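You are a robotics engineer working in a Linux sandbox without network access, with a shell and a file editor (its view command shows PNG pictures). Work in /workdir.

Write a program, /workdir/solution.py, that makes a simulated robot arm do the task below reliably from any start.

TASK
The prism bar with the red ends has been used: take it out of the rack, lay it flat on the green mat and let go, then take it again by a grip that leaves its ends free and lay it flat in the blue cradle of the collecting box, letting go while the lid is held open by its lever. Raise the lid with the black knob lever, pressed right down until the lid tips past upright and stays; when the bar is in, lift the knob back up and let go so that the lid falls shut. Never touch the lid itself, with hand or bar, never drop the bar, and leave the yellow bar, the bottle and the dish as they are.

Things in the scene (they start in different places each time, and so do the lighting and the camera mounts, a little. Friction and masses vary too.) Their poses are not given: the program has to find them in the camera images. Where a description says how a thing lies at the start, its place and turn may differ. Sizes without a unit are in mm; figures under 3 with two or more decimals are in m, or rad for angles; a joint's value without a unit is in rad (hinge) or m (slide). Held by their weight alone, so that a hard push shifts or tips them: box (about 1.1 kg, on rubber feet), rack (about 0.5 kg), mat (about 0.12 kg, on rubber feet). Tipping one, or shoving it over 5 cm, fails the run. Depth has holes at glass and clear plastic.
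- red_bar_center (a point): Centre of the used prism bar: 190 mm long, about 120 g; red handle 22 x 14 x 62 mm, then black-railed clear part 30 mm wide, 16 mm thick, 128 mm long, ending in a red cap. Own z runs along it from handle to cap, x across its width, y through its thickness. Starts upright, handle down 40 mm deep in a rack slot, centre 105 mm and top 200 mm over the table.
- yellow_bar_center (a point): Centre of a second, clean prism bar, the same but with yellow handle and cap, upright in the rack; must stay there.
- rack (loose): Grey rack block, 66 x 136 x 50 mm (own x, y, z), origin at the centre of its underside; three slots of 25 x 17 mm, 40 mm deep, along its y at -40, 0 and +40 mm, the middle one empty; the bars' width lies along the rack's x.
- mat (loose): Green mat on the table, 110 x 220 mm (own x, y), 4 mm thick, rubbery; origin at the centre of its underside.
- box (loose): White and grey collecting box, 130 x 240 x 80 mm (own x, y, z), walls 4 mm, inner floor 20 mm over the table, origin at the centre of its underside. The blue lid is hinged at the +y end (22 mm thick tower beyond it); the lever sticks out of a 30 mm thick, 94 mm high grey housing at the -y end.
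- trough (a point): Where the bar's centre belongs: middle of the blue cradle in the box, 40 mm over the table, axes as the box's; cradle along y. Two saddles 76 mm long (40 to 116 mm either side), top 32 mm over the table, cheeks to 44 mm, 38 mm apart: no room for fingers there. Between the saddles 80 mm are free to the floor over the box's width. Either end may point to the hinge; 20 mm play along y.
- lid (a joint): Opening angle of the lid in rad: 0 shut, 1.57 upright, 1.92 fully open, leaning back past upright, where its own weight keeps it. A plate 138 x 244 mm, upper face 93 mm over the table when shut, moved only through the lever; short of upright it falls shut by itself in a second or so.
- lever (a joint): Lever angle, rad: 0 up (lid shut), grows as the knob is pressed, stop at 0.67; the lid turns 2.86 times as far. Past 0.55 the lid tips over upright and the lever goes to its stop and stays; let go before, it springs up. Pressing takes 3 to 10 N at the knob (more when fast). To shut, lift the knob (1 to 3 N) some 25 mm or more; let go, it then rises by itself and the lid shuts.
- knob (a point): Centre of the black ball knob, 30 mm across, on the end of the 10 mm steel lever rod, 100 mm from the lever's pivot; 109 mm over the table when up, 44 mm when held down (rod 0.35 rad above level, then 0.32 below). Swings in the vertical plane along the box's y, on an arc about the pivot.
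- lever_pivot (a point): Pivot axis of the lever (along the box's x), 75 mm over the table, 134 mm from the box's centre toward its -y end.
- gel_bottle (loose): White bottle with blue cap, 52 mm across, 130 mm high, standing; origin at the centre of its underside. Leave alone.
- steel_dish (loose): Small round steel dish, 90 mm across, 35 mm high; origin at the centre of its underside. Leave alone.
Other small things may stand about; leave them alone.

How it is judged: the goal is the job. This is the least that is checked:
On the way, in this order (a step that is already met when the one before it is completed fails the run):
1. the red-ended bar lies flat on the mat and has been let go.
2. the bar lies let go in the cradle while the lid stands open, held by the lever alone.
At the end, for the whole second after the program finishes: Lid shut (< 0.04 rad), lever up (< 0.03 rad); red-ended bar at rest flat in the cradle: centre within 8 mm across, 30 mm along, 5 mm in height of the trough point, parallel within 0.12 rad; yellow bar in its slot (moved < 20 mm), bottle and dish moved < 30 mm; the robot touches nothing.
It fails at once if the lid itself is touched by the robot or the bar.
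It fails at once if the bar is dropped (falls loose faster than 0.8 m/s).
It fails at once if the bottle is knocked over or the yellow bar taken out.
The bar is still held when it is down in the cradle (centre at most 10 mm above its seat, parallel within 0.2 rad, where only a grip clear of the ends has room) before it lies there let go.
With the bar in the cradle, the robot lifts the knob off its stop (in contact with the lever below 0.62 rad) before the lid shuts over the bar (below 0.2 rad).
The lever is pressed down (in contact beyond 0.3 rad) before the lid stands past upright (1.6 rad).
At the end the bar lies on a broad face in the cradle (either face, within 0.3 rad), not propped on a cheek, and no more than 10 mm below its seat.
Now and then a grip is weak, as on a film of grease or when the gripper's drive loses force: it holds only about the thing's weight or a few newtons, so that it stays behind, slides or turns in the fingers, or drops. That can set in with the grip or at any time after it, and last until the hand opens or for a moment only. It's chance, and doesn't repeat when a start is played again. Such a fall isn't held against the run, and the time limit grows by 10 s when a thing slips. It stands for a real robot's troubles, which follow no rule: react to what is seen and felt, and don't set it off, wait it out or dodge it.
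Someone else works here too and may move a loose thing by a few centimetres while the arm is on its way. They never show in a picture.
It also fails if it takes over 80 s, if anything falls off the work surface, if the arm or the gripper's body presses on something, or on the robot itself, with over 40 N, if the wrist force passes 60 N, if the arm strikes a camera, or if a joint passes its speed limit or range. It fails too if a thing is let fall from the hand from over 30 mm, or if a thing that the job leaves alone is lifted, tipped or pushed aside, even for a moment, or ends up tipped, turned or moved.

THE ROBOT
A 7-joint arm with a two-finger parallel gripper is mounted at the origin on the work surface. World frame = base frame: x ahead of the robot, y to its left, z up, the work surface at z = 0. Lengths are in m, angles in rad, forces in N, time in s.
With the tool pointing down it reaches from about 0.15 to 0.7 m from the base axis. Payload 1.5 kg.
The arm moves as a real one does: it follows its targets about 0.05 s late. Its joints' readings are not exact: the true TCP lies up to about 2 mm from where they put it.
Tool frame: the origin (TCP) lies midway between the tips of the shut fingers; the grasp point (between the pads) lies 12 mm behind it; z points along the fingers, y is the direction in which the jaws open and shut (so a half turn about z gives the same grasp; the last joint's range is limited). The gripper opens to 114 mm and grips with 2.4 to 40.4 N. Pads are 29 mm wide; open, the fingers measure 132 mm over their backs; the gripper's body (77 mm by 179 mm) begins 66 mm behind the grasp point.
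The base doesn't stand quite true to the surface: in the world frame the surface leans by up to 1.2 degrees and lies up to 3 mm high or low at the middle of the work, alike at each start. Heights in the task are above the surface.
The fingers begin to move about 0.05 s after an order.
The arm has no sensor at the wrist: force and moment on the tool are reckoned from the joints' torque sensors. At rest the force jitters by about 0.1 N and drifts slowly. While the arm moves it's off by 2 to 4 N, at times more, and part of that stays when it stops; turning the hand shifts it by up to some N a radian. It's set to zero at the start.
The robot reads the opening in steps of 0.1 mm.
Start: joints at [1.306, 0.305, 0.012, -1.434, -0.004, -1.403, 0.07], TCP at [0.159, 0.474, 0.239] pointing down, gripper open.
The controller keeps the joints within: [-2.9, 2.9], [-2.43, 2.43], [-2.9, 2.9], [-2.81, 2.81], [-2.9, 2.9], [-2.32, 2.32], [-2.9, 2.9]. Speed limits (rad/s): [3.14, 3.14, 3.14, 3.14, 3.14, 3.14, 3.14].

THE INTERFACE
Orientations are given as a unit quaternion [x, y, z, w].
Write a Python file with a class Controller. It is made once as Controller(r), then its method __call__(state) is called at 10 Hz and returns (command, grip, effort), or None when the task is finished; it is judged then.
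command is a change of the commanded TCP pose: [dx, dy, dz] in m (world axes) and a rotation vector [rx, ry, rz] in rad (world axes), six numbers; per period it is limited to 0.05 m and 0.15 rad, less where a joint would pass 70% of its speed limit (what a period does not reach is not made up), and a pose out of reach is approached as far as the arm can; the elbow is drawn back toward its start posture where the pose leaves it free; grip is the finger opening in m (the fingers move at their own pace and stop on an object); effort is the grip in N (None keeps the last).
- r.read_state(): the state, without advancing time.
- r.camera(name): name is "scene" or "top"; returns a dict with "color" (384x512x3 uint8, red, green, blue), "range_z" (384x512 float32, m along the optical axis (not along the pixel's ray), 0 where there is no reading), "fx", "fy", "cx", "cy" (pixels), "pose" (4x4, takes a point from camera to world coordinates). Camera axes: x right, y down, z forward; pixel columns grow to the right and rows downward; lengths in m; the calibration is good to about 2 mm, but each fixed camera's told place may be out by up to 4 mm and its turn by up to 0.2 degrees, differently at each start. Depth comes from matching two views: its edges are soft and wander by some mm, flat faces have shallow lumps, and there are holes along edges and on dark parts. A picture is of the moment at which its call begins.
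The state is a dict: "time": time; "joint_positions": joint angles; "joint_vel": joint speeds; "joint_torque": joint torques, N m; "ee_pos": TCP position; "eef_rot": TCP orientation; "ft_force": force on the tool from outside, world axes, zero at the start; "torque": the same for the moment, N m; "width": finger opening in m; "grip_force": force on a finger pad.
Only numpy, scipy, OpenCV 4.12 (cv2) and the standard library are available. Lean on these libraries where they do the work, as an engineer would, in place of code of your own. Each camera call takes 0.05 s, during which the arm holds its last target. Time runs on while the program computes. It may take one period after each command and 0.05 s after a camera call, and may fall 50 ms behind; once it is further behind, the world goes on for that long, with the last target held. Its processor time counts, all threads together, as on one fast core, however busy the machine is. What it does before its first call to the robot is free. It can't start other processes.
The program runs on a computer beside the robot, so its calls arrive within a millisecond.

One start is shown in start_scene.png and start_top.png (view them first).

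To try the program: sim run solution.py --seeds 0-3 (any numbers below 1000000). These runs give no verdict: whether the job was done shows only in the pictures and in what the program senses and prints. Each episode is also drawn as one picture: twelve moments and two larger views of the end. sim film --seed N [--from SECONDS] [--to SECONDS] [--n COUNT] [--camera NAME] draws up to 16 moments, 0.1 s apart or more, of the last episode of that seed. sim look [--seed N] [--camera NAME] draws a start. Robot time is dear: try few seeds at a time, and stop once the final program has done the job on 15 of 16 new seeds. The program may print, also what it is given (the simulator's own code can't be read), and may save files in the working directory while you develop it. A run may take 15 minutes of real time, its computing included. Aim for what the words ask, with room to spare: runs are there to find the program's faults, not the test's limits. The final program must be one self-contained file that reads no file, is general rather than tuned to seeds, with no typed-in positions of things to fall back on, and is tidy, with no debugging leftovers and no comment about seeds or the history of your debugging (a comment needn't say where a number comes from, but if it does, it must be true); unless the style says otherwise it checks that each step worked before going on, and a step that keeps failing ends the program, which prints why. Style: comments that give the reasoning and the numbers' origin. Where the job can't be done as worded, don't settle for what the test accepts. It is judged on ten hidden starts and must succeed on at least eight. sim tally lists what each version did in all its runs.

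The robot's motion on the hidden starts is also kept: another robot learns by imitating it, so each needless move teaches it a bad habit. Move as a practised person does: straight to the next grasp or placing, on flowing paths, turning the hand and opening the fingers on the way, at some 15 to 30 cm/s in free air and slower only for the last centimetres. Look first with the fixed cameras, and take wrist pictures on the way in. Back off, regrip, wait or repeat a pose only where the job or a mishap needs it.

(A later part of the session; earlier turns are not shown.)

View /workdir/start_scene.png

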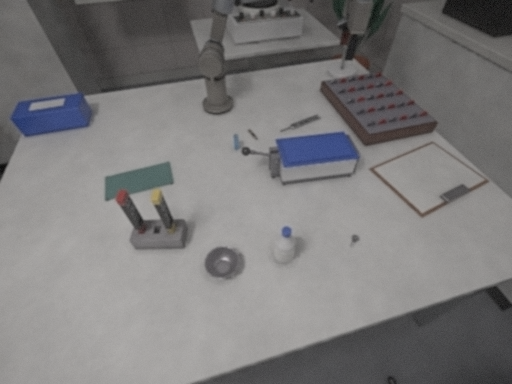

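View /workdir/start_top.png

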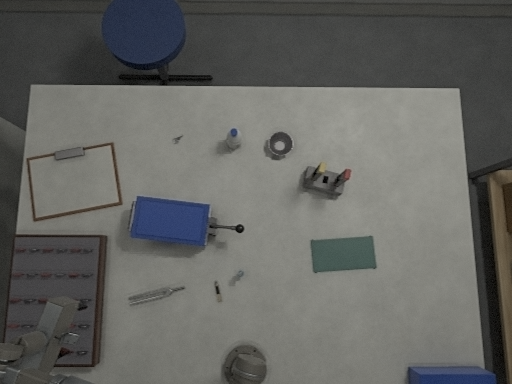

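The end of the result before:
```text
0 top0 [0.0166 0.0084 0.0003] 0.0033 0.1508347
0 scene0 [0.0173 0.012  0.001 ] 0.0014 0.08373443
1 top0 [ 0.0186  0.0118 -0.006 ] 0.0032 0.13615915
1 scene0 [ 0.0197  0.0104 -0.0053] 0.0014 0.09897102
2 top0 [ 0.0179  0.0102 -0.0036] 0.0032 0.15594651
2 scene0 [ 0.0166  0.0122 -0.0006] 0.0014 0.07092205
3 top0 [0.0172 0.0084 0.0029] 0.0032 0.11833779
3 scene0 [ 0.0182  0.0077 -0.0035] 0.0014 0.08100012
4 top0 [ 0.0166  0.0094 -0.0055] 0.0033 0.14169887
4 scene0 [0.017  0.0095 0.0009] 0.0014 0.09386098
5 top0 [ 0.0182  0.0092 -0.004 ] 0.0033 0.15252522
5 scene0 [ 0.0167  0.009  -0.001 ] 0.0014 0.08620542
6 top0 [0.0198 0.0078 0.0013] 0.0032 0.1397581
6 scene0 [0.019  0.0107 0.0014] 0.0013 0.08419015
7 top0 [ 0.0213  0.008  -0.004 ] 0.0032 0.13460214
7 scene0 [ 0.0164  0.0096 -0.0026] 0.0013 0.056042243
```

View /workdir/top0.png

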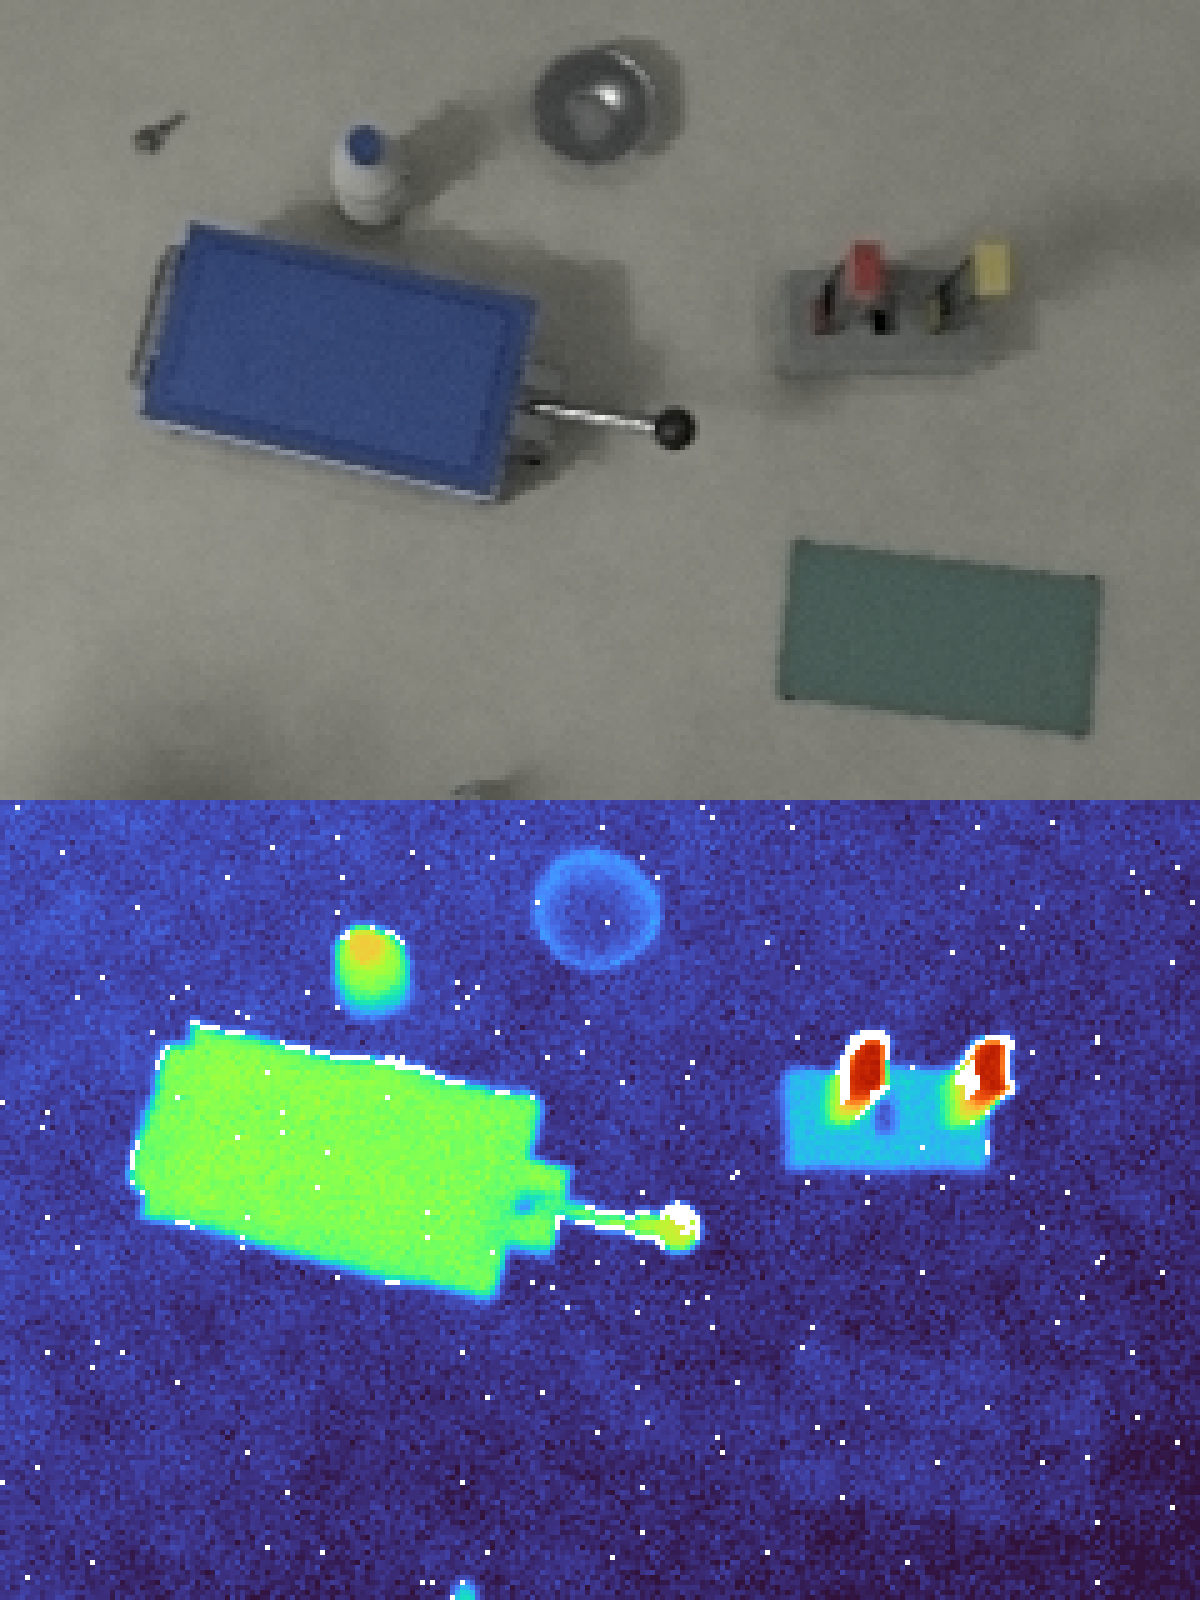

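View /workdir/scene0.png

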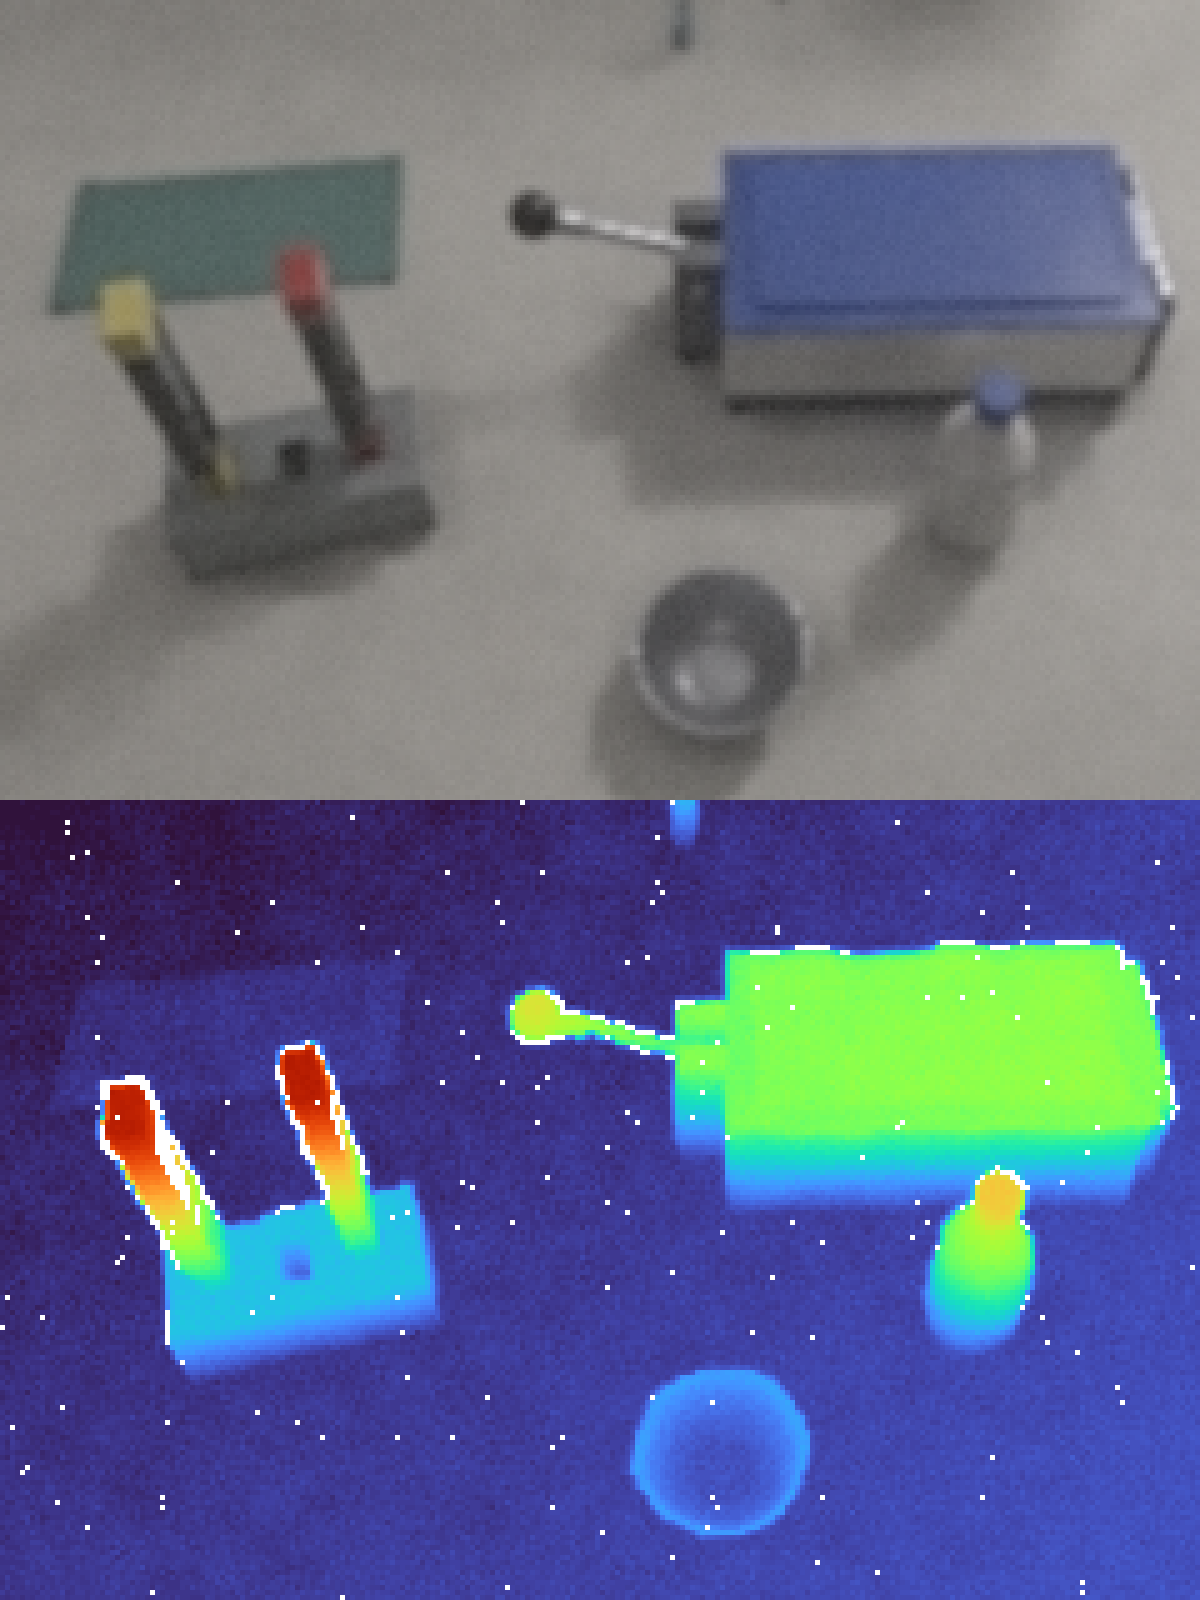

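```bash
cd /workdir; cat > probe.py <<'E'
import numpy as np, pickle
from scipy.spatial.transform import Rotation as R
DOWN=R.from_matrix([[0,1,0],[1,0,0],[0,0,-1]])
class Controller:
    def __init__(s, r):
        s.r=r; s.log=[]; s.pics=[]; st=r.read_state(); s.p=st['ee_pos'].copy(); s.R=R.from_quat(st['eef_rot']); s.g=s.run(); s.w=.114
    def go(s,p,rot,T,cam=False):
        p0,R0=s.p,s.R; rv=(rot*R0.inv()).as_rotvec(); n=int(T*10)
        for i in range(1,n+1):
            u=i/n; u=u*u*(3-2*u)
            if cam and i%4==0: s.r.camera('top')
            yield p0+(np.array(p)-p0)*u, R.from_rotvec(rv*u)*R0
        for i in range(6): yield s.p,s.R
        s.pics.append((s.r.read_state(),s.r.camera('top'),s.r.camera('scene')))
    def run(s):
        X=lambda a:R.from_euler('x',a,degrees=True)*DOWN
        yield from s.go([.45,0,.22],DOWN,2.5)
        s.w=0
        yield from s.go([.55,-.2,.3],X(-50),2,True)
        s.w=.06
        yield from s.go([.55,-.28,.3],X(45),2.5)
        yield from s.go([.35,-.25,.12],X(0),2)
        yield from s.go([.7,-.1,.3],R.from_euler('zy',[90,-40],degrees=True)*DOWN,3)
    def __call__(s,st):
        s.log.append((st,s.p,s.R.as_quat(),s.w))
        n=next(s.g,None)
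        if n is None:
            pickle.dump((s.log,s.pics),open('/workdir/data/probe.pkl','wb')); return None
        c=np.r_[n[0]-s.p,(n[1]*s.R.inv()).as_rotvec()]; s.p,s.R=n
        return c,s.w,20
E
sim run probe.py --seeds 0; ls pics; python3 -c "
import pickle,numpy as np
np.set_printoptions(precision=3,suppress=True,linewidth=200)
from scipy.spatial.transform import Rotation as R
L,P=pickle.load(open('data/probe.pkl','rb'))
for st,p,q,w in L: print('%.2f'%st['time'],p,((st['ee_pos']-p)*1e3).round(1),(R.from_quat(st['eef_rot'])*R.from_quat(q).inv()).as_rotvec(),st['ft_force'].round(1),st['torque'].round(2),st['width'],st['joint_positions'].round(2))
"
```

```text
seed 0: ran (17.05 s)
  peaks (forces smoothed over 0.04 s; joint_speed as a share of its limit): {'wrist_N': 2.17, 'joint_speed': 0.71}
seed 0 drawn, picture: /workdir/pics/film_9_0.png
1 run
film_9_0.png
0.00 [0.157 0.476 0.236] [0. 0. 0.] [0. 0. 0.] [0. 0. 0.] [-0.   -0.   -0.01] 0.11424 [ 1.3   0.31  0.01 -1.43  0.   -1.4   0.07]
0.10 [0.159 0.474 0.236] [-1.   2.1  0.1] [ 0. -0. -0.] [ 0.3  0.1 -0.4] [-0.01 -0.04  0.02] 0.114036 [ 1.3   0.31  0.01 -1.43  0.   -1.4   0.07]
0.20 [0.163 0.467 0.236] [-3.5  5.1  1.2] [ 0.001 -0.002  0.002] [-2.2  0.7 -2.3] [0.04 0.3  0.04] 0.114036 [ 1.3   0.3   0.01 -1.44  0.   -1.4   0.06]
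0.30 [0.169 0.457 0.235] [-4.7  6.3  1.9] [ 0.001 -0.004  0.003] [-2.2 -0.8  0.6] [-0.14  0.39  0.11] 0.114036 [ 1.29  0.29  0.   -1.46  0.   -1.39  0.03]
0.40 [0.177 0.443 0.235] [-3.6  6.5  2.5] [ 0.001 -0.006 -0.001] [-0.3 -0.1 -0.2] [-0.04  0.03  0.01] 0.114036 [ 1.28  0.27 -0.01 -1.49  0.   -1.39 -0.  ]
0.50 [0.188 0.426 0.234] [-3.5  7.5  2.9] [ 0.001 -0.006 -0.004] [-0.  -0.2 -0.8] [-0.06 -0.    0.04] 0.114036 [ 1.26  0.24 -0.02 -1.52  0.   -1.38 -0.04]
0.60 [0.2   0.407 0.234] [-4.   8.7  3.1] [ 0.002 -0.006 -0.006] [-0.5 -0.2 -0.1] [-0.03  0.08  0.02] 0.114036 [ 1.23  0.22 -0.03 -1.55  0.01 -1.37 -0.09]
0.70 [0.213 0.385 0.233] [-4.6  9.9  3.3] [ 0.002 -0.007 -0.006] [-0.7  0.7 -1.2] [0.07 0.09 0.01] 0.114036 [ 1.2   0.19 -0.05 -1.59  0.01 -1.36 -0.15]
0.80 [0.228 0.361 0.232] [-5.  10.8  3.5] [ 0.002 -0.007 -0.006] [-0.5  1.  -1.1] [ 0.11  0.06 -0.01] 0.114036 [ 1.17  0.17 -0.07 -1.62  0.01 -1.35 -0.22]
0.90 [0.244 0.335 0.231] [-5.3 11.5  3.6] [ 0.003 -0.007 -0.005] [-0.1  1.5 -0.6] [ 0.23  0.01 -0.03] 0.114036 [ 1.13  0.14 -0.1  -1.65  0.01 -1.34 -0.3 ]
1.00 [0.26  0.308 0.23 ] [-5.4 12.   3.7] [ 0.003 -0.007 -0.005] [-1.8  1.1 -0.9] [0.16 0.33 0.01] 0.114036 [ 1.09  0.12 -0.12 -1.68  0.01 -1.34 -0.39]
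1.10 [0.277 0.28  0.229] [-5.6 12.1  3.8] [ 0.003 -0.007 -0.006] [-0.7  1.2 -1.1] [ 0.17  0.11 -0.03] 0.114036 [ 1.05  0.1  -0.15 -1.7   0.01 -1.33 -0.48]
1.20 [0.295 0.252 0.228] [-5.6 12.   3.9] [ 0.003 -0.007 -0.007] [-0.2  0.9 -1.1] [ 0.11  0.05 -0.03] 0.114036 [ 1.    0.09 -0.18 -1.72  0.02 -1.33 -0.58]
1.30 [0.312 0.224 0.227] [-5.5 11.9  3.9] [ 0.003 -0.007 -0.007] [-1.7  1.4 -0.4] [ 0.24  0.3  -0.02] 0.114036 [ 0.94  0.08 -0.21 -1.73  0.02 -1.32 -0.69]
1.40 [0.33  0.195 0.227] [-5.3 11.6  4.2] [ 0.004 -0.008 -0.008] [-1.2  2.4 -1. ] [ 0.38  0.25 -0.07] 0.114036 [ 0.89  0.08 -0.25 -1.74  0.02 -1.32 -0.79]
1.50 [0.347 0.167 0.226] [-6.3 10.1  4.2] [ 0.004 -0.008 -0.008] [-1.2  2.6 -0.8] [ 0.41  0.23 -0.07] 0.114036 [ 0.83  0.09 -0.28 -1.74  0.02 -1.32 -0.9 ]
1.60 [0.363 0.141 0.225] [-8.   8.8  3.5] [ 0.003 -0.004 -0.008] [-0.8  1.7 -1.8] [ 0.24  0.1  -0.05] 0.114036 [ 0.76  0.1  -0.3  -1.73  0.03 -1.32 -1.01]
1.70 [0.379 0.115 0.224] [-7.3  8.6  3.6] [ 0.004 -0.006 -0.008] [-2.2  0.2 -0.4] [0.03 0.4  0.03] 0.114036 [ 0.7   0.12 -0.32 -1.71  0.04 -1.31 -1.12]
1.80 [0.394 0.091 0.223] [-6.9  7.9  3.6] [ 0.004 -0.006 -0.007] [-1.2 -0.7 -0.9] [-0.15  0.17  0.06] 0.114036 [ 0.64  0.14 -0.34 -1.69  0.05 -1.31 -1.21]
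1.90 [0.408 0.069 0.222] [-6.2  7.1  3.6] [ 0.004 -0.007 -0.007] [-1.1 -0.7 -0.7] [-0.14  0.22  0.05] 0.114036 [ 0.57  0.16 -0.35 -1.67  0.06 -1.31 -1.3 ]
2.00 [0.42  0.049 0.222] [-5.4  6.   3.6] [ 0.004 -0.008 -0.006] [-2.7  1.3 -2.1] [ 0.23  0.42 -0.03] 0.114036 [ 0.52  0.18 -0.35 -1.65  0.07 -1.31 -1.38]
2.10 [0.43  0.033 0.221] [-4.7  4.7  3.5] [ 0.004 -0.008 -0.006] [-2.3  0.5 -1.3] [0.05 0.37 0.03] 0.114036 [ 0.46  0.21 -0.35 -1.63  0.08 -1.32 -1.45]
2.20 [0.438 0.019 0.221] [-4.   1.7  3.7] [ 0.003 -0.008 -0.007] [-3.   1.8 -0.9] [ 0.36  0.49 -0.05] 0.114036 [ 0.42  0.22 -0.35 -1.61  0.08 -1.32 -1.5 ]
2.30 [0.445 0.009 0.22 ] [-3.2  0.   3.6] [ 0.003 -0.008 -0.007] [-2.2  1.8 -0.8] [ 0.29  0.38 -0.05] 0.114036 [ 0.38  0.24 -0.35 -1.59  0.09 -1.32 -1.54]
2.40 [0.449 0.002 0.22 ] [-2.1 -1.8  3.6] [ 0.002 -0.008 -0.006] [-2.1  1.  -1.5] [ 0.17  0.33 -0.03] 0.114036 [ 0.35  0.25 -0.34 -1.58  0.09 -1.32 -1.57]
2.50 [0.45 0.   0.22] [-0.3 -2.5  3.3] [ 0.004 -0.008 -0.005] [-1.2 -0.2 -2.1] [-0.04  0.15  0.03] 0.114036 [ 0.33  0.25 -0.33 -1.57  0.09 -1.32 -1.58]
2.60 [0.45 0.   0.22] [ 0.7 -2.4  3. ] [ 0.004 -0.007 -0.001] [-1.   0.4 -0.8] [0.05 0.14 0.  ] 0.114036 [ 0.32  0.26 -0.32 -1.57  0.08 -1.32 -1.58]
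2.70 [0.45 0.   0.22] [ 1.2 -1.4  2.5] [ 0.003 -0.005  0.001] [-1.9 -0.  -1.4] [-0.02  0.29  0.03] 0.114036 [ 0.31  0.26 -0.31 -1.57  0.08 -1.33 -1.57]
2.80 [0.45 0.   0.22] [ 1.9 -0.3  2.1] [ 0.002 -0.005  0.003] [-1.9 -0.2 -0.8] [-0.04  0.34  0.04] 0.114036 [ 0.31  0.26 -0.3  -1.57  0.08 -1.32 -1.57]
2.90 [0.45 0.   0.22] [2.5 1.  1.8] [ 0.003 -0.005  0.004] [-1.   0.8 -0.8] [0.07 0.21 0.02] 0.114036 [ 0.3   0.26 -0.29 -1.57  0.08 -1.32 -1.57]
3.00 [0.45 0.   0.22] [ 2.9 -0.1  2.5] [ 0.001 -0.006  0.003] [-0.8  0.9 -1.2] [ 0.18  0.13 -0.03] 0.114036 [ 0.29  0.25 -0.28 -1.57  0.07 -1.32 -1.56]
3.10 [0.45 0.   0.22] [ 2.4 -0.7  2.7] [ 0.002 -0.006  0.001] [ 0.1  1.  -1.5] [ 0.13 -0.04 -0.04] 0.114036 [ 0.29  0.25 -0.27 -1.57  0.07 -1.32 -1.56]
3.30 [ 0.451 -0.001  0.221] [ 1.3 -0.8  2.3] [ 0.005 -0.006 -0.   ] [-1.9  0.9 -1.3] [ 0.12  0.33 -0.02] 0.11158799999999999 [ 0.28  0.25 -0.26 -1.57  0.06 -1.33 -1.56]
3.40 [ 0.453 -0.006  0.222] [-0.8  0.3  0.9] [ 0.011 -0.004 -0.001] [-2.9  1.4 -0.8] [ 0.25  0.51 -0.02] 0.101796 [ 0.27  0.25 -0.25 -1.57  0.05 -1.33 -1.55]
3.50 [ 0.456 -0.012  0.225] [-4.   1.1  1.5] [ 0.016  0.001 -0.001] [-3.   1.8 -0.7] [ 0.32  0.41 -0.07] 0.090678 [ 0.27  0.25 -0.25 -1.56  0.02 -1.34 -1.54]
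3.65 [ 0.46  -0.021  0.228] [-3.3  2.   2. ] [ 0.021 -0.002 -0.002] [-2.8  2.7 -1.3] [ 0.46  0.38 -0.08] 0.073746 [ 0.27  0.25 -0.24 -1.55 -0.01 -1.34 -1.53]
3.75 [ 0.466 -0.031  0.232] [-2.5  1.9  1.5] [ 0.024 -0.006 -0.004] [-2.2  1.1 -2.7] [ 0.29  0.3  -0.05] 0.062424 [ 0.27  0.26 -0.24 -1.54 -0.05 -1.35 -1.51]
3.85 [ 0.472 -0.043  0.237] [-1.9  2.8  1.2] [ 0.028 -0.009 -0.004] [-2.7 -0.1 -0.4] [ 0.1   0.48 -0.03] 0.051102 [ 0.28  0.28 -0.24 -1.52 -0.1  -1.36 -1.5 ]
3.95 [ 0.478 -0.056  0.243] [-2.2  3.5  0.8] [ 0.031 -0.009 -0.003] [-2.2  0.1 -1.5] [ 0.2   0.34 -0.07] 0.03978 [ 0.28  0.29 -0.24 -1.5  -0.15 -1.36 -1.48]
4.10 [ 0.485 -0.07   0.248] [-4.9  4.7  0.3] [ 0.033 -0.002 -0.008] [-2.9  0.1 -2.7] [ 0.28  0.32 -0.07] 0.022848 [ 0.29  0.31 -0.24 -1.48 -0.21 -1.38 -1.46]
4.20 [ 0.493 -0.085  0.254] [-2.2  6.3  0. ] [ 0.036 -0.01  -0.005] [-1.9  1.1 -1.1] [ 0.46  0.27 -0.13] 0.011526 [ 0.3   0.32 -0.24 -1.47 -0.26 -1.38 -1.44]
4.30 [ 0.5  -0.1   0.26] [-2.2  6.5 -0.3] [ 0.037 -0.011 -0.005] [-0.7  0.4 -4.5] [ 0.6  -0.06 -0.06] 0.00204 [ 0.3   0.34 -0.25 -1.45 -0.32 -1.39 -1.43]
4.40 [ 0.507 -0.115  0.266] [-2.1  6.6 -0.5] [ 0.038 -0.011 -0.004] [-1.7 -0.1 -3.4] [ 0.53  0.15 -0.1 ] 0.000408 [ 0.31  0.36 -0.25 -1.44 -0.38 -1.39 -1.42]
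4.55 [ 0.515 -0.13   0.272] [-4.7  5.6 -0.1] [ 0.035 -0.003 -0.005] [-2.9  0.4 -3.2] [ 0.62  0.26 -0.22] 0.000408 [ 0.31  0.39 -0.26 -1.43 -0.44 -1.4  -1.41]
4.65 [ 0.522 -0.144  0.277] [-2.6  6.5 -0.6] [ 0.037 -0.008 -0.001] [-2.6  0.1 -3.4] [ 0.68  0.22 -0.2 ] 0.000408 [ 0.32  0.41 -0.27 -1.42 -0.49 -1.39 -1.4 ]
4.75 [ 0.528 -0.157  0.283] [-2.2  5.9 -0.6] [ 0.035 -0.008 -0.001] [-1.6 -0.9 -3.9] [ 0.69  0.07 -0.11] 0.000408 [ 0.32  0.43 -0.28 -1.41 -0.54 -1.39 -1.39]
4.85 [ 0.534 -0.169  0.287] [-1.8  5.4 -0.6] [ 0.033 -0.008 -0.   ] [-1.8 -1.1 -3.9] [ 0.71  0.12 -0.15] 0.000408 [ 0.33  0.45 -0.29 -1.4  -0.59 -1.38 -1.37]
5.00 [ 0.54  -0.179  0.292] [-2.6  3.   0.7] [ 0.026 -0.004 -0.001] [-3.6 -0.8 -3.5] [ 0.81  0.26 -0.35] 0.000408 [ 0.33  0.47 -0.3  -1.4  -0.63 -1.38 -1.37]
5.10 [ 0.544 -0.188  0.295] [-1.2  3.6  0.2] [ 0.025 -0.006  0.002] [-3.4 -0.3 -3.4] [ 0.83  0.3  -0.37] 0.000408 [ 0.33  0.48 -0.31 -1.39 -0.67 -1.37 -1.36]
5.20 [ 0.547 -0.194  0.298] [-0.4  2.5  0.6] [ 0.02  -0.005  0.003] [-2.  -0.3 -4.1] [ 0.96  0.07 -0.23] 0.000408 [ 0.33  0.5  -0.32 -1.39 -0.69 -1.37 -1.35]
5.30 [ 0.549 -0.199  0.299] [0.1 0.7 1.3] [ 0.013 -0.005  0.003] [-0.6  0.4 -4.8] [ 1.16 -0.12 -0.12] 0.000408 [ 0.33  0.51 -0.33 -1.39 -0.71 -1.37 -1.35]
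5.45 [ 0.55 -0.2   0.3 ] [ 0.7 -1.4  2.2] [ 0.006 -0.005  0.002] [-1.6 -1.7 -3. ] [ 0.7   0.08 -0.18] 0.000408 [ 0.33  0.51 -0.33 -1.39 -0.73 -1.36 -1.34]
5.55 [ 0.55 -0.2   0.3 ] [ 1.1 -1.8  2.5] [ 0.003 -0.005  0.003] [-1.4 -0.9 -4. ] [ 0.95  0.03 -0.19] 0.000408 [ 0.33  0.51 -0.33 -1.39 -0.73 -1.36 -1.34]
5.65 [ 0.55 -0.2   0.3 ] [ 1.4 -1.4  2.8] [ 0.002 -0.005  0.004] [-2.3 -1.1 -4.1] [ 0.9   0.12 -0.25] 0.000408 [ 0.33  0.51 -0.33 -1.39 -0.73 -1.36 -1.34]
5.75 [ 0.55 -0.2   0.3 ] [ 1.4 -1.6  3. ] [ 0.001 -0.005  0.004] [-1.4 -1.2 -3. ] [ 0.77  0.04 -0.11] 0.000408 [ 0.33  0.51 -0.33 -1.39 -0.73 -1.36 -1.34]
5.85 [ 0.55 -0.2   0.3 ] [ 1.6 -1.4  2.9] [ 0.001 -0.005  0.004] [-1.3 -0.2 -4. ] [ 1.   -0.01 -0.16] 0.000408 [ 0.33  0.51 -0.33 -1.39 -0.73 -1.36 -1.34]
5.95 [ 0.55 -0.2   0.3 ] [ 2.  -0.8  2.7] [ 0.002 -0.005  0.005] [-0.8 -1.8 -4.1] [ 0.82 -0.05 -0.05] 0.000408 [ 0.33  0.51 -0.33 -1.39 -0.73 -1.36 -1.34]
6.05 [ 0.55 -0.2   0.3 ] [ 2.  -0.9  2.6] [ 0.002 -0.004  0.005] [-1.5 -1.2 -3.8] [ 0.87  0.05 -0.17] 0.000408 [ 0.33  0.51 -0.33 -1.39 -0.73 -1.36 -1.34]
6.25 [ 0.55 -0.2   0.3 ] [ 1.8 -1.2  1.7] [-0.004 -0.003  0.004] [-1.4 -0.7 -4.2] [ 0.99  0.   -0.17] 0.002958 [ 0.32  0.51 -0.32 -1.39 -0.73 -1.37 -1.34]
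6.35 [ 0.55  -0.201  0.3  ] [ 1.6 -0.4 -0.2] [-0.009  0.001  0.004] [-0.7 -0.1 -3.4] [ 0.89 -0.01 -0.1 ] 0.01275 [ 0.31  0.51 -0.32 -1.38 -0.72 -1.37 -1.36]
6.45 [ 0.55  -0.203  0.3  ] [ 1.6 -0.4  0.4] [-0.015  0.     0.004] [-1.6  0.  -3.3] [ 0.9   0.1  -0.22] 0.023868 [ 0.29  0.5  -0.31 -1.37 -0.69 -1.37 -1.38]
6.55 [ 0.55  -0.205  0.3  ] [ 1.4 -0.5  1.3] [-0.021 -0.001  0.003] [-2.3 -0.1 -3.5] [ 0.86  0.18 -0.27] 0.035088 [ 0.26  0.49 -0.29 -1.35 -0.66 -1.37 -1.42]
6.65 [ 0.55  -0.208  0.3  ] [ 1.2 -0.4  1.4] [-0.026 -0.001  0.003] [-0.6 -0.1 -3.5] [ 0.8  -0.03 -0.09] 0.04641 [ 0.23  0.48 -0.28 -1.32 -0.61 -1.37 -1.46]
6.75 [ 0.55  -0.212  0.3  ] [ 1.  -0.3  1.5] [-0.031 -0.     0.003] [-2.   0.4 -2.8] [ 0.73  0.23 -0.24] 0.057018 [ 0.18  0.47 -0.26 -1.29 -0.56 -1.38 -1.52]
6.85 [ 0.55  -0.215  0.3  ] [ 0.9 -0.3  1.6] [-0.035  0.001  0.003] [-1.   1.1 -3. ] [ 0.83  0.08 -0.17] 0.05967 [ 0.13  0.47 -0.23 -1.25 -0.49 -1.4  -1.58]
6.95 [ 0.55  -0.219  0.3  ] [ 0.2 -0.3  1.7] [-0.038  0.002  0.002] [-2.5 -0.5 -2.1] [ 0.41  0.33 -0.16] 0.059976 [ 0.06  0.47 -0.21 -1.21 -0.42 -1.42 -1.64]
7.05 [ 0.55  -0.224  0.3  ] [-1.7  0.1  3.2] [-0.04   0.003  0.   ] [-2.1  0.8 -1.9] [ 0.51  0.3  -0.15] 0.059976 [-0.    0.47 -0.18 -1.16 -0.34 -1.46 -1.71]
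7.15 [ 0.55  -0.228  0.3  ] [-2.1 -0.4  5.8] [-0.044 -0.001 -0.001] [-1.8 -1.  -0.8] [ 0.09  0.29 -0.07] 0.059976 [-0.08  0.47 -0.15 -1.1  -0.26 -1.5  -1.77]
7.25 [ 0.55  -0.233  0.3  ] [-2.2 -0.2  6.2] [-0.046 -0.002 -0.001] [-1.4 -0.8 -3. ] [ 0.12  0.14 -0.  ] 0.059976 [-0.16  0.49 -0.12 -1.04 -0.17 -1.55 -1.83]
7.35 [ 0.55  -0.238  0.3  ] [-2.2 -0.2  6.4] [-0.048 -0.002 -0.001] [-0.9  0.5 -0.9] [ 0.19  0.18 -0.04] 0.059976 [-0.24  0.51 -0.08 -0.98 -0.09 -1.61 -1.89]
7.45 [ 0.55  -0.242  0.3  ] [-2.3 -0.4  6.4] [-0.049 -0.002 -0.001] [-0.7 -0.2 -2.1] [-0.04  0.06  0.02] 0.059976 [-0.32  0.54 -0.04 -0.91 -0.02 -1.68 -1.93]
7.55 [ 0.55  -0.247  0.3  ] [-1.9 -0.7  6.4] [-0.05  -0.003 -0.001] [-1.8  2.2 -0.4] [ 0.32  0.31 -0.04] 0.059976 [-0.4   0.58 -0.   -0.83  0.05 -1.75 -1.96]
7.65 [ 0.55  -0.252  0.3  ] [-0.4 -1.6  6.2] [-0.052 -0.007 -0.003] [-0.7  0.1  0.4] [-0.06  0.19  0.03] 0.059976 [-0.47  0.62  0.04 -0.76  0.12 -1.81 -1.98]
7.75 [ 0.55  -0.256  0.3  ] [-0.6 -2.1  5.9] [-0.052 -0.006 -0.004] [-0.6  0.1  0.5] [-0.12  0.16  0.04] 0.059976 [-0.53  0.67  0.08 -0.68  0.18 -1.89 -1.98]
7.85 [ 0.55  -0.261  0.3  ] [-1.3 -3.9  5.3] [-0.057 -0.003 -0.005] [-0.5 -0.6  0.8] [-0.16  0.13  0.01] 0.059976 [-0.59  0.72  0.13 -0.61  0.22 -1.96 -1.98]
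7.95 [ 0.55  -0.265  0.3  ] [-1.5 -4.5  4.9] [-0.053 -0.002 -0.008] [-2.8  1.   2. ] [0.01 0.54 0.21] 0.059976 [-0.64  0.77  0.18 -0.53  0.27 -2.03 -1.96]
8.05 [ 0.55  -0.268  0.3  ] [-1.6 -5.2  4.5] [-0.05  -0.002 -0.01 ] [-0.7  1.   1.3] [-0.05  0.21  0.04] 0.059976 [-0.68  0.83  0.23 -0.45  0.31 -2.1  -1.93]
8.15 [ 0.55  -0.272  0.3  ] [-1.8 -5.9  4.3] [-0.046 -0.001 -0.013] [-1.2 -0.2  1.5] [-0.24  0.29  0.18] 0.059976 [-0.71  0.88  0.28 -0.36  0.34 -2.16 -1.9 ]
8.25 [ 0.55  -0.275  0.3  ] [-2.1 -6.9  4. ] [-0.042  0.    -0.015] [-2.2 -0.9  2. ] [-0.29  0.41  0.28] 0.059976 [-0.73  0.94  0.34 -0.28  0.36 -2.23 -1.85]
8.35 [ 0.55  -0.277  0.3  ] [-1.7 -6.4  3.9] [-0.037  0.001 -0.015] [-1.1 -0.6  1.1] [-0.39  0.22  0.2 ] 0.059976 [-0.74  0.99  0.44 -0.19  0.34 -2.29 -1.8 ]
8.45 [ 0.55  -0.279  0.3  ] [-0.3 -4.8  1.1] [-0.036  0.003 -0.015] [-0.4  1.3  0.9] [-0.12  0.24  0.12] 0.059976 [-0.77  1.01  0.62 -0.16  0.22 -2.31 -1.76]
8.55 [ 0.55 -0.28  0.3 ] [-0.9 -6.9 -1.4] [-0.04   0.009 -0.02 ] [-2.1 -0.4  0. ] [-0.27  0.4   0.25] 0.059976 [-0.81  1.01  0.84 -0.19  0.06 -2.32 -1.72]
8.65 [ 0.55 -0.28  0.3 ] [-2.8 -9.9 -0.1] [-0.034  0.006 -0.024] [-2.   0.1  3.4] [-0.06  0.38  0.25] 0.059976 [-0.85  1.01  0.99 -0.21 -0.05 -2.32 -1.7 ]
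8.75 [ 0.55 -0.28  0.3 ] [ -3.1 -10.3   0.7] [-0.03  0.01 -0.03] [-1.2  1.1  2. ] [-0.2   0.21  0.1 ] 0.059976 [-0.86  1.01  1.03 -0.21 -0.08 -2.32 -1.68]
8.85 [ 0.55 -0.28  0.3 ] [-1.7 -7.2  0.8] [-0.027  0.005 -0.02 ] [-1.7 -0.3  2.7] [-0.2   0.32  0.25] 0.059976 [-0.85  1.01  1.04 -0.22 -0.08 -2.32 -1.69]
8.95 [ 0.55 -0.28  0.3 ] [-0.1 -3.2  1.1] [-0.022  0.002 -0.011] [-2.6 -1.5  2.3] [-0.39  0.45  0.5 ] 0.059976 [-0.85  1.01  1.04 -0.22 -0.07 -2.32 -1.69]
9.05 [ 0.55 -0.28  0.3 ] [-0.1 -2.6  0.8] [-0.02   0.002 -0.008] [-3.4 -1.9  1.5] [-0.52  0.46  0.54] 0.059976 [-0.85  1.01  1.04 -0.22 -0.07 -2.32 -1.69]
9.15 [ 0.55 -0.28  0.3 ] [ 0.2 -2.1  0.5] [-0.017  0.002 -0.007] [-2.1 -0.8  2.2] [-0.32  0.38  0.36] 0.059976 [-0.85  1.01  1.04 -0.22 -0.07 -2.32 -1.69]
9.25 [ 0.55 -0.28  0.3 ] [ 0.5 -1.7  0.2] [-0.016  0.002 -0.007] [-2.1 -1.1  3.1] [-0.25  0.39  0.36] 0.059976 [-0.85  1.01  1.04 -0.22 -0.07 -2.32 -1.69]
9.45 [ 0.549 -0.28   0.299] [ 3.3  0.  -2.2] [-0.007  0.003 -0.004] [-0.7 -0.9  1.9] [-0.31  0.27  0.22] 0.059976 [-0.86  1.    1.03 -0.26 -0.05 -2.3  -1.69]
9.55 [ 0.544 -0.279  0.295] [ 5.3  0.6 -3.3] [ 0.002  0.005 -0.001] [-1.9 -0.3  2.3] [-0.23  0.37  0.32] 0.059976 [-0.89  0.98  1.   -0.34 -0.02 -2.24 -1.7 ]
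9.65 [ 0.538 -0.278  0.289] [ 6.1 -0.1 -2. ] [ 0.006  0.005 -0.001] [-1.8 -2.   2.8] [-0.36  0.36  0.36] 0.059976 [-0.93  0.94  0.97 -0.46  0.   -2.18 -1.73]
9.75 [ 0.529 -0.277  0.281] [ 6.9 -0.5 -0.8] [ 0.01   0.004 -0.002] [-1.5 -1.6  2.1] [-0.42  0.3   0.28] 0.059976 [-0.97  0.89  0.94 -0.58  0.02 -2.1  -1.76]
9.85 [ 0.519 -0.275  0.272] [ 7.6 -0.7  0.2] [ 0.013  0.003 -0.002] [-0.7 -0.3  2.7] [-0.18  0.24  0.13] 0.059976 [-1.01  0.84  0.91 -0.7   0.03 -2.03 -1.79]
9.95 [ 0.507 -0.274  0.261] [ 8.4 -0.6  1.1] [ 0.016  0.002 -0.001] [-1.  -1.1  1.7] [-0.36  0.24  0.19] 0.059976 [-1.04  0.78  0.87 -0.82  0.04 -1.95 -1.84]
10.05 [ 0.494 -0.272  0.249] [ 9.  -0.4  1.9] [ 0.018  0.001 -0.001] [-0.9  1.4  2.6] [0.08 0.28 0.07] 0.059976 [-1.06  0.72  0.83 -0.93  0.04 -1.87 -1.88]
10.15 [ 0.48  -0.269  0.237] [ 9.5 -0.2  2.6] [ 0.02   0.001 -0.001] [-0.2  0.   2.8] [-0.08  0.19  0.05] 0.059976 [-1.07  0.66  0.79 -1.05  0.05 -1.79 -1.92]
10.25 [ 0.465 -0.267  0.223] [10.   0.4  3.2] [ 0.022 -0.    -0.   ] [-1.  -0.4  1.3] [-0.29  0.23  0.13] 0.059976 [-1.08  0.6   0.74 -1.16  0.05 -1.71 -1.96]
10.35 [ 0.45  -0.265  0.21 ] [10.2  0.6  3.5] [ 0.023 -0.001 -0.001] [-1.2 -0.5  1.6] [-0.23  0.32  0.18] 0.059976 [-1.08  0.54  0.7  -1.26  0.04 -1.63 -1.99]
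10.45 [ 0.435 -0.263  0.197] [ 9.6 -0.2  3.5] [ 0.022 -0.001 -0.003] [-1.   1.4  0.7] [0.04 0.24 0.04] 0.059976 [-1.07  0.48  0.66 -1.36  0.03 -1.54 -2.01]
10.55 [ 0.42  -0.261  0.183] [9.4 0.  3.5] [ 0.022 -0.001 -0.003] [-1.2  0.8  1.6] [0.02 0.32 0.07] 0.059976 [-1.06  0.43  0.63 -1.46  0.02 -1.46 -2.03]
10.65 [ 0.406 -0.258  0.171] [9.  0.2 3.3] [ 0.021 -0.001 -0.003] [-1.   0.3  0.8] [-0.06  0.28  0.05] 0.059976 [-1.04  0.38  0.59 -1.55  0.01 -1.38 -2.04]
10.75 [ 0.393 -0.256  0.159] [9.1 1.8 3.1] [ 0.024 -0.004 -0.005] [-2.  -0.8  0.2] [-0.21  0.39  0.12] 0.059976 [-1.02  0.33  0.55 -1.63  0.   -1.31 -2.05]
10.85 [ 0.381 -0.255  0.148] [8.6 2.4 2.5] [ 0.023 -0.004 -0.004] [-1.4  0.8  0.1] [0.08 0.27 0.02] 0.059976 [-0.99  0.3   0.52 -1.71 -0.02 -1.24 -2.05]
10.95 [ 0.371 -0.253  0.139] [7.5 2.8 1.8] [ 0.02  -0.003 -0.004] [ 0.1  0.6 -0.5] [-0.01 -0.01 -0.01] 0.059976 [-0.96  0.27  0.49 -1.77 -0.03 -1.18 -2.04]
11.05 [ 0.362 -0.252  0.131] [6.1 3.1 1. ] [ 0.018 -0.002 -0.005] [-1.1  0.5 -0.2] [0.03 0.22 0.03] 0.059976 [-0.94  0.24  0.46 -1.83 -0.05 -1.13 -2.03]
11.15 [ 0.356 -0.251  0.125] [5.2 3.2 0.1] [ 0.013 -0.002 -0.005] [-1.4  0.5 -1.3] [0.01 0.23 0.02] 0.059976 [-0.91  0.22  0.44 -1.87 -0.07 -1.08 -2.02]
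11.25 [ 0.351 -0.25   0.121] [ 3.   3.4 -0.8] [ 0.009  0.001 -0.004] [-2.1  0.7 -0.2] [0.07 0.39 0.03] 0.059976 [-0.89  0.21  0.41 -1.9  -0.08 -1.05 -2.01]
11.35 [ 0.35 -0.25  0.12] [ 1.   1.9 -1.3] [-0.001  0.001 -0.005] [-2.5  1.8 -1. ] [ 0.31  0.41 -0.04] 0.059976 [-0.87  0.21  0.39 -1.91 -0.09 -1.04 -2.  ]
11.45 [ 0.35 -0.25  0.12] [ 1.   0.5 -1.2] [-0.008 -0.003 -0.007] [-0.9  0.8 -1. ] [ 0.12  0.16 -0.03] 0.059976 [-0.85  0.2   0.38 -1.92 -0.09 -1.03 -2.  ]
11.55 [ 0.35 -0.25  0.12] [ 0.1 -0.2 -1.4] [-0.011 -0.002 -0.006] [-1.1  1.4 -0.7] [ 0.26  0.19 -0.05] 0.059976 [-0.84  0.2   0.36 -1.92 -0.09 -1.03 -2.01]
11.65 [ 0.35 -0.25  0.12] [-1.   0.1 -1.2] [-0.011  0.    -0.006] [-1.3  0.8 -0. ] [ 0.13  0.25 -0.01] 0.059976 [-0.83  0.2   0.34 -1.92 -0.09 -1.03 -2.01]
11.75 [ 0.35 -0.25  0.12] [-1.3 -0.1 -0.2] [-0.012  0.001 -0.006] [-1.   0.2 -0.8] [0.04 0.16 0.  ] 0.059976 [-0.82  0.2   0.33 -1.91 -0.09 -1.03 -2.01]
11.85 [ 0.35 -0.25  0.12] [-0.2 -0.7  0.7] [-0.014 -0.003 -0.005] [-0.8  0.2 -1.7] [ 0.03  0.1  -0.  ] 0.059976 [-0.8   0.2   0.31 -1.91 -0.09 -1.03 -2.02]
11.95 [ 0.35 -0.25  0.12] [ 0.7 -0.6  1.4] [-0.015 -0.005 -0.004] [ 0.3  0.7 -1.1] [ 0.11 -0.04 -0.04] 0.059976 [-0.79  0.2   0.3  -1.91 -0.08 -1.03 -2.02]
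12.15 [ 0.351 -0.25   0.121] [ 0.6 -1.   0.5] [-0.014 -0.004 -0.006] [-0.8  0.5 -0.9] [ 0.09  0.14 -0.02] 0.059976 [-0.78  0.21  0.29 -1.9  -0.08 -1.03 -2.02]
12.25 [ 0.354 -0.248  0.122] [-1.7 -2.5 -0.6] [-0.012 -0.001 -0.014] [-3.   1.6 -0.2] [ 0.3   0.53 -0.04] 0.059976 [-0.77  0.21  0.28 -1.9  -0.08 -1.03 -2.03]
12.35 [ 0.36  -0.246  0.125] [-3.3 -3.7 -2.4] [-0.008  0.002 -0.021] [-2.8  0.9  0.2] [ 0.18  0.56 -0.01] 0.059976 [-0.75  0.21  0.27 -1.9  -0.08 -1.02 -2.04]
12.45 [ 0.367 -0.243  0.129] [-4.5 -4.3 -3.7] [-0.004  0.004 -0.027] [-2.6  0.2 -1.3] [0.08 0.41 0.01] 0.059976 [-0.74  0.2   0.26 -1.89 -0.08 -1.02 -2.05]
12.55 [ 0.376 -0.239  0.133] [-4.5 -4.1 -3.7] [-0.004  0.004 -0.028] [-1.8  0.7 -0.3] [ 0.14  0.35 -0.01] 0.059976 [-0.71  0.2   0.26 -1.89 -0.09 -1.01 -2.07]
12.65 [ 0.386 -0.234  0.139] [-4.2 -3.2 -3.4] [-0.003  0.004 -0.027] [-1.4  0.2 -1.4] [ 0.08  0.27 -0.02] 0.059976 [-0.69  0.19  0.26 -1.89 -0.09 -1.   -2.09]
12.75 [ 0.398 -0.229  0.145] [-3.6 -1.7 -3.3] [-0.003  0.003 -0.025] [-3.2  0.6 -0.1] [ 0.18  0.61 -0.06] 0.059976 [-0.66  0.18  0.27 -1.88 -0.1  -0.99 -2.11]
12.85 [ 0.411 -0.224  0.152] [-4.3 -2.2 -3.2] [-0.002  0.002 -0.027] [-3.3  0.1 -0.6] [ 0.13  0.65 -0.05] 0.059976 [-0.64  0.17  0.27 -1.87 -0.11 -0.98 -2.13]
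12.95 [ 0.426 -0.218  0.159] [-5.5 -3.5 -3.3] [-0.001  0.002 -0.033] [-2.3 -1.3 -1.3] [-0.11  0.5  -0.02] 0.059976 [-0.62  0.17  0.27 -1.87 -0.12 -0.96 -2.16]
13.05 [ 0.441 -0.211  0.167] [-5.9 -3.5 -3.5] [ 0.001  0.002 -0.036] [-2.3  0.1 -1. ] [ 0.15  0.55 -0.08] 0.059976 [-0.59  0.16  0.27 -1.86 -0.13 -0.94 -2.19]
13.15 [ 0.457 -0.204  0.175] [-6.3 -3.7 -3.7] [ 0.002  0.002 -0.038] [-2.1  1.  -2.1] [ 0.33  0.55 -0.08] 0.059976 [-0.57  0.16  0.28 -1.85 -0.13 -0.93 -2.22]
13.25 [ 0.473 -0.197  0.183] [-6.7 -3.7 -3.9] [ 0.004  0.001 -0.04 ] [-4.1 -0.4 -3.1] [ 0.14  0.92 -0.14] 0.059976 [-0.55  0.15  0.28 -1.84 -0.14 -0.91 -2.26]
13.35 [ 0.49  -0.19   0.192] [-7.1 -3.8 -4. ] [ 0.006  0.001 -0.042] [-2.5 -0.7 -1.5] [ 0.03  0.68 -0.1 ] 0.059976 [-0.52  0.15  0.29 -1.82 -0.15 -0.89 -2.3 ]
13.45 [ 0.508 -0.182  0.201] [-7.3 -3.7 -4.1] [ 0.008  0.001 -0.044] [-3.8 -0.8 -1.3] [-0.    0.94 -0.18] 0.059976 [-0.5   0.15  0.29 -1.81 -0.16 -0.87 -2.35]
13.55 [ 0.525 -0.175  0.21 ] [-7.6 -3.7 -3.3] [ 0.009 -0.001 -0.045] [-4.2 -1.7 -2.7] [-0.07  1.03 -0.23] 0.059976 [-0.49  0.15  0.29 -1.79 -0.17 -0.84 -2.4 ]
13.65 [ 0.542 -0.168  0.219] [-7.7 -3.6 -1.6] [ 0.009 -0.004 -0.045] [-4.7 -1.3 -3.3] [ 0.06  1.18 -0.28] 0.059976 [-0.47  0.15  0.3  -1.78 -0.17 -0.82 -2.45]
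13.75 [ 0.56  -0.16   0.228] [-7.7 -3.5 -0.9] [ 0.01  -0.006 -0.044] [-2.8 -1.  -3. ] [ 0.09  0.89 -0.2 ] 0.059976 [-0.45  0.15  0.3  -1.76 -0.17 -0.8  -2.51]
13.85 [ 0.577 -0.153  0.237] [-7.8 -3.6 -0.6] [ 0.01  -0.006 -0.043] [-4.4 -0.5 -0.4] [ 0.03  1.09 -0.29] 0.059976 [-0.44  0.16  0.31 -1.74 -0.17 -0.78 -2.57]
13.95 [ 0.593 -0.146  0.245] [-7.7 -3.5 -0.4] [ 0.011 -0.006 -0.041] [-5.1 -1.5 -1.5] [-0.06  1.27 -0.35] 0.059976 [-0.43  0.17  0.31 -1.72 -0.17 -0.76 -2.64]
14.05 [ 0.609 -0.139  0.253] [-7.6 -3.3 -0.3] [ 0.012 -0.006 -0.04 ] [-3.9 -1.6 -2.7] [-0.02  1.18 -0.34] 0.059976 [-0.43  0.18  0.32 -1.7  -0.16 -0.74 -2.7 ]
14.15 [ 0.624 -0.132  0.261] [-7.3 -2.8 -0.1] [ 0.012 -0.007 -0.037] [-4.1 -2.8 -3.1] [-0.19  1.28 -0.45] 0.059976 [-0.43  0.19  0.34 -1.67 -0.16 -0.72 -2.77]
14.25 [ 0.639 -0.126  0.268] [-6.8 -1.7  0.1] [ 0.012 -0.007 -0.033] [-2.7 -1.6 -3.2] [-0.02  1.1  -0.28] 0.059976 [-0.44  0.2   0.36 -1.66 -0.15 -0.71 -2.83]
14.35 [ 0.652 -0.121  0.275] [-6.3 -0.8  0.1] [ 0.013 -0.007 -0.03 ] [-2.8 -1.6 -3.4] [-0.02  1.17 -0.29] 0.059976 [-0.5   0.2   0.44 -1.64 -0.17 -0.69 -2.88]
14.45 [ 0.664 -0.116  0.281] [-5.8 -2.2  0.4] [ 0.012 -0.007 -0.031] [-4.6 -3.2 -3.4] [-0.28  1.41 -0.55] 0.059976 [-0.61  0.21  0.58 -1.64 -0.21 -0.68 -2.89]
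14.55 [ 0.674 -0.111  0.287] [-4.4 -4.   2.2] [ 0.01  -0.011 -0.03 ] [-4.8 -4.3 -3.6] [-0.38  1.5  -0.65] 0.059976 [-0.73  0.22  0.74 -1.64 -0.26 -0.68 -2.89]
14.65 [ 0.683 -0.107  0.291] [-4.  -3.6  1.8] [ 0.009 -0.01  -0.026] [-3.2 -2.9 -4.3] [-0.16  1.35 -0.44] 0.059976 [-0.82  0.23  0.86 -1.64 -0.31 -0.68 -2.89]
14.75 [ 0.69  -0.104  0.295] [-3.9 -2.6  0.5] [ 0.007 -0.009 -0.021] [-4.  -4.1 -4.3] [-0.35  1.47 -0.6 ] 0.059976 [-0.88  0.25  0.96 -1.64 -0.35 -0.68 -2.89]
14.85 [ 0.696 -0.102  0.298] [-3.  -2.5  0.7] [ 0.006 -0.01  -0.017] [-3.8 -4.  -4. ] [-0.36  1.43 -0.59] 0.059976 [-0.92  0.27  1.02 -1.64 -0.38 -0.68 -2.89]
14.95 [ 0.699 -0.1    0.299] [-2.1 -2.1  1. ] [ 0.005 -0.011 -0.013] [-4.4 -3.3 -3.2] [-0.32  1.44 -0.55] 0.059976 [-0.95  0.28  1.06 -1.63 -0.41 -0.68 -2.89]
15.05 [ 0.7 -0.1  0.3] [-0.8 -1.5  1.4] [ 0.004 -0.013 -0.008] [-4.5 -5.  -2.1] [-0.57  1.35 -0.73] 0.059976 [-0.96  0.29  1.08 -1.63 -0.42 -0.68 -2.89]
15.15 [ 0.7 -0.1  0.3] [-0.  -1.   1.1] [ 0.004 -0.014 -0.004] [-5.6 -4.5 -2.7] [-0.52  1.55 -0.74] 0.059976 [-0.96  0.29  1.09 -1.63 -0.42 -0.68 -2.89]
15.25 [ 0.7 -0.1  0.3] [ 0.1 -1.1  0.6] [ 0.005 -0.013 -0.003] [-4.3 -4.5 -2.3] [-0.54  1.33 -0.68] 0.059976 [-0.96  0.29  1.09 -1.63 -0.42 -0.68 -2.89]
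15.35 [ 0.7 -0.1  0.3] [ 0.2 -1.3  0.1] [ 0.005 -0.013 -0.003] [-4.1 -4.7 -3.1] [-0.5   1.4  -0.68] 0.059976 [-0.97  0.29  1.09 -1.63 -0.42 -0.68 -2.89]
15.45 [ 0.7 -0.1  0.3] [ 0.2 -1.5 -0.1] [ 0.006 -0.012 -0.003] [-4.4 -4.4 -3.4] [-0.46  1.46 -0.66] 0.059976 [-0.97  0.29  1.09 -1.63 -0.42 -0.68 -2.89]
15.55 [ 0.7 -0.1  0.3] [ 0.4 -1.6 -0.1] [ 0.006 -0.013 -0.003] [-4.7 -5.1 -3.7] [-0.54  1.53 -0.76] 0.059976 [-0.97  0.29  1.09 -1.63 -0.42 -0.68 -2.89]
15.65 [ 0.7 -0.1  0.3] [ 0.6 -1.6  0. ] [ 0.006 -0.013 -0.003] [-3.1 -4.7 -3.6] [-0.5   1.3  -0.63] 0.059976 [-0.97  0.29  1.09 -1.63 -0.42 -0.68 -2.89]
```

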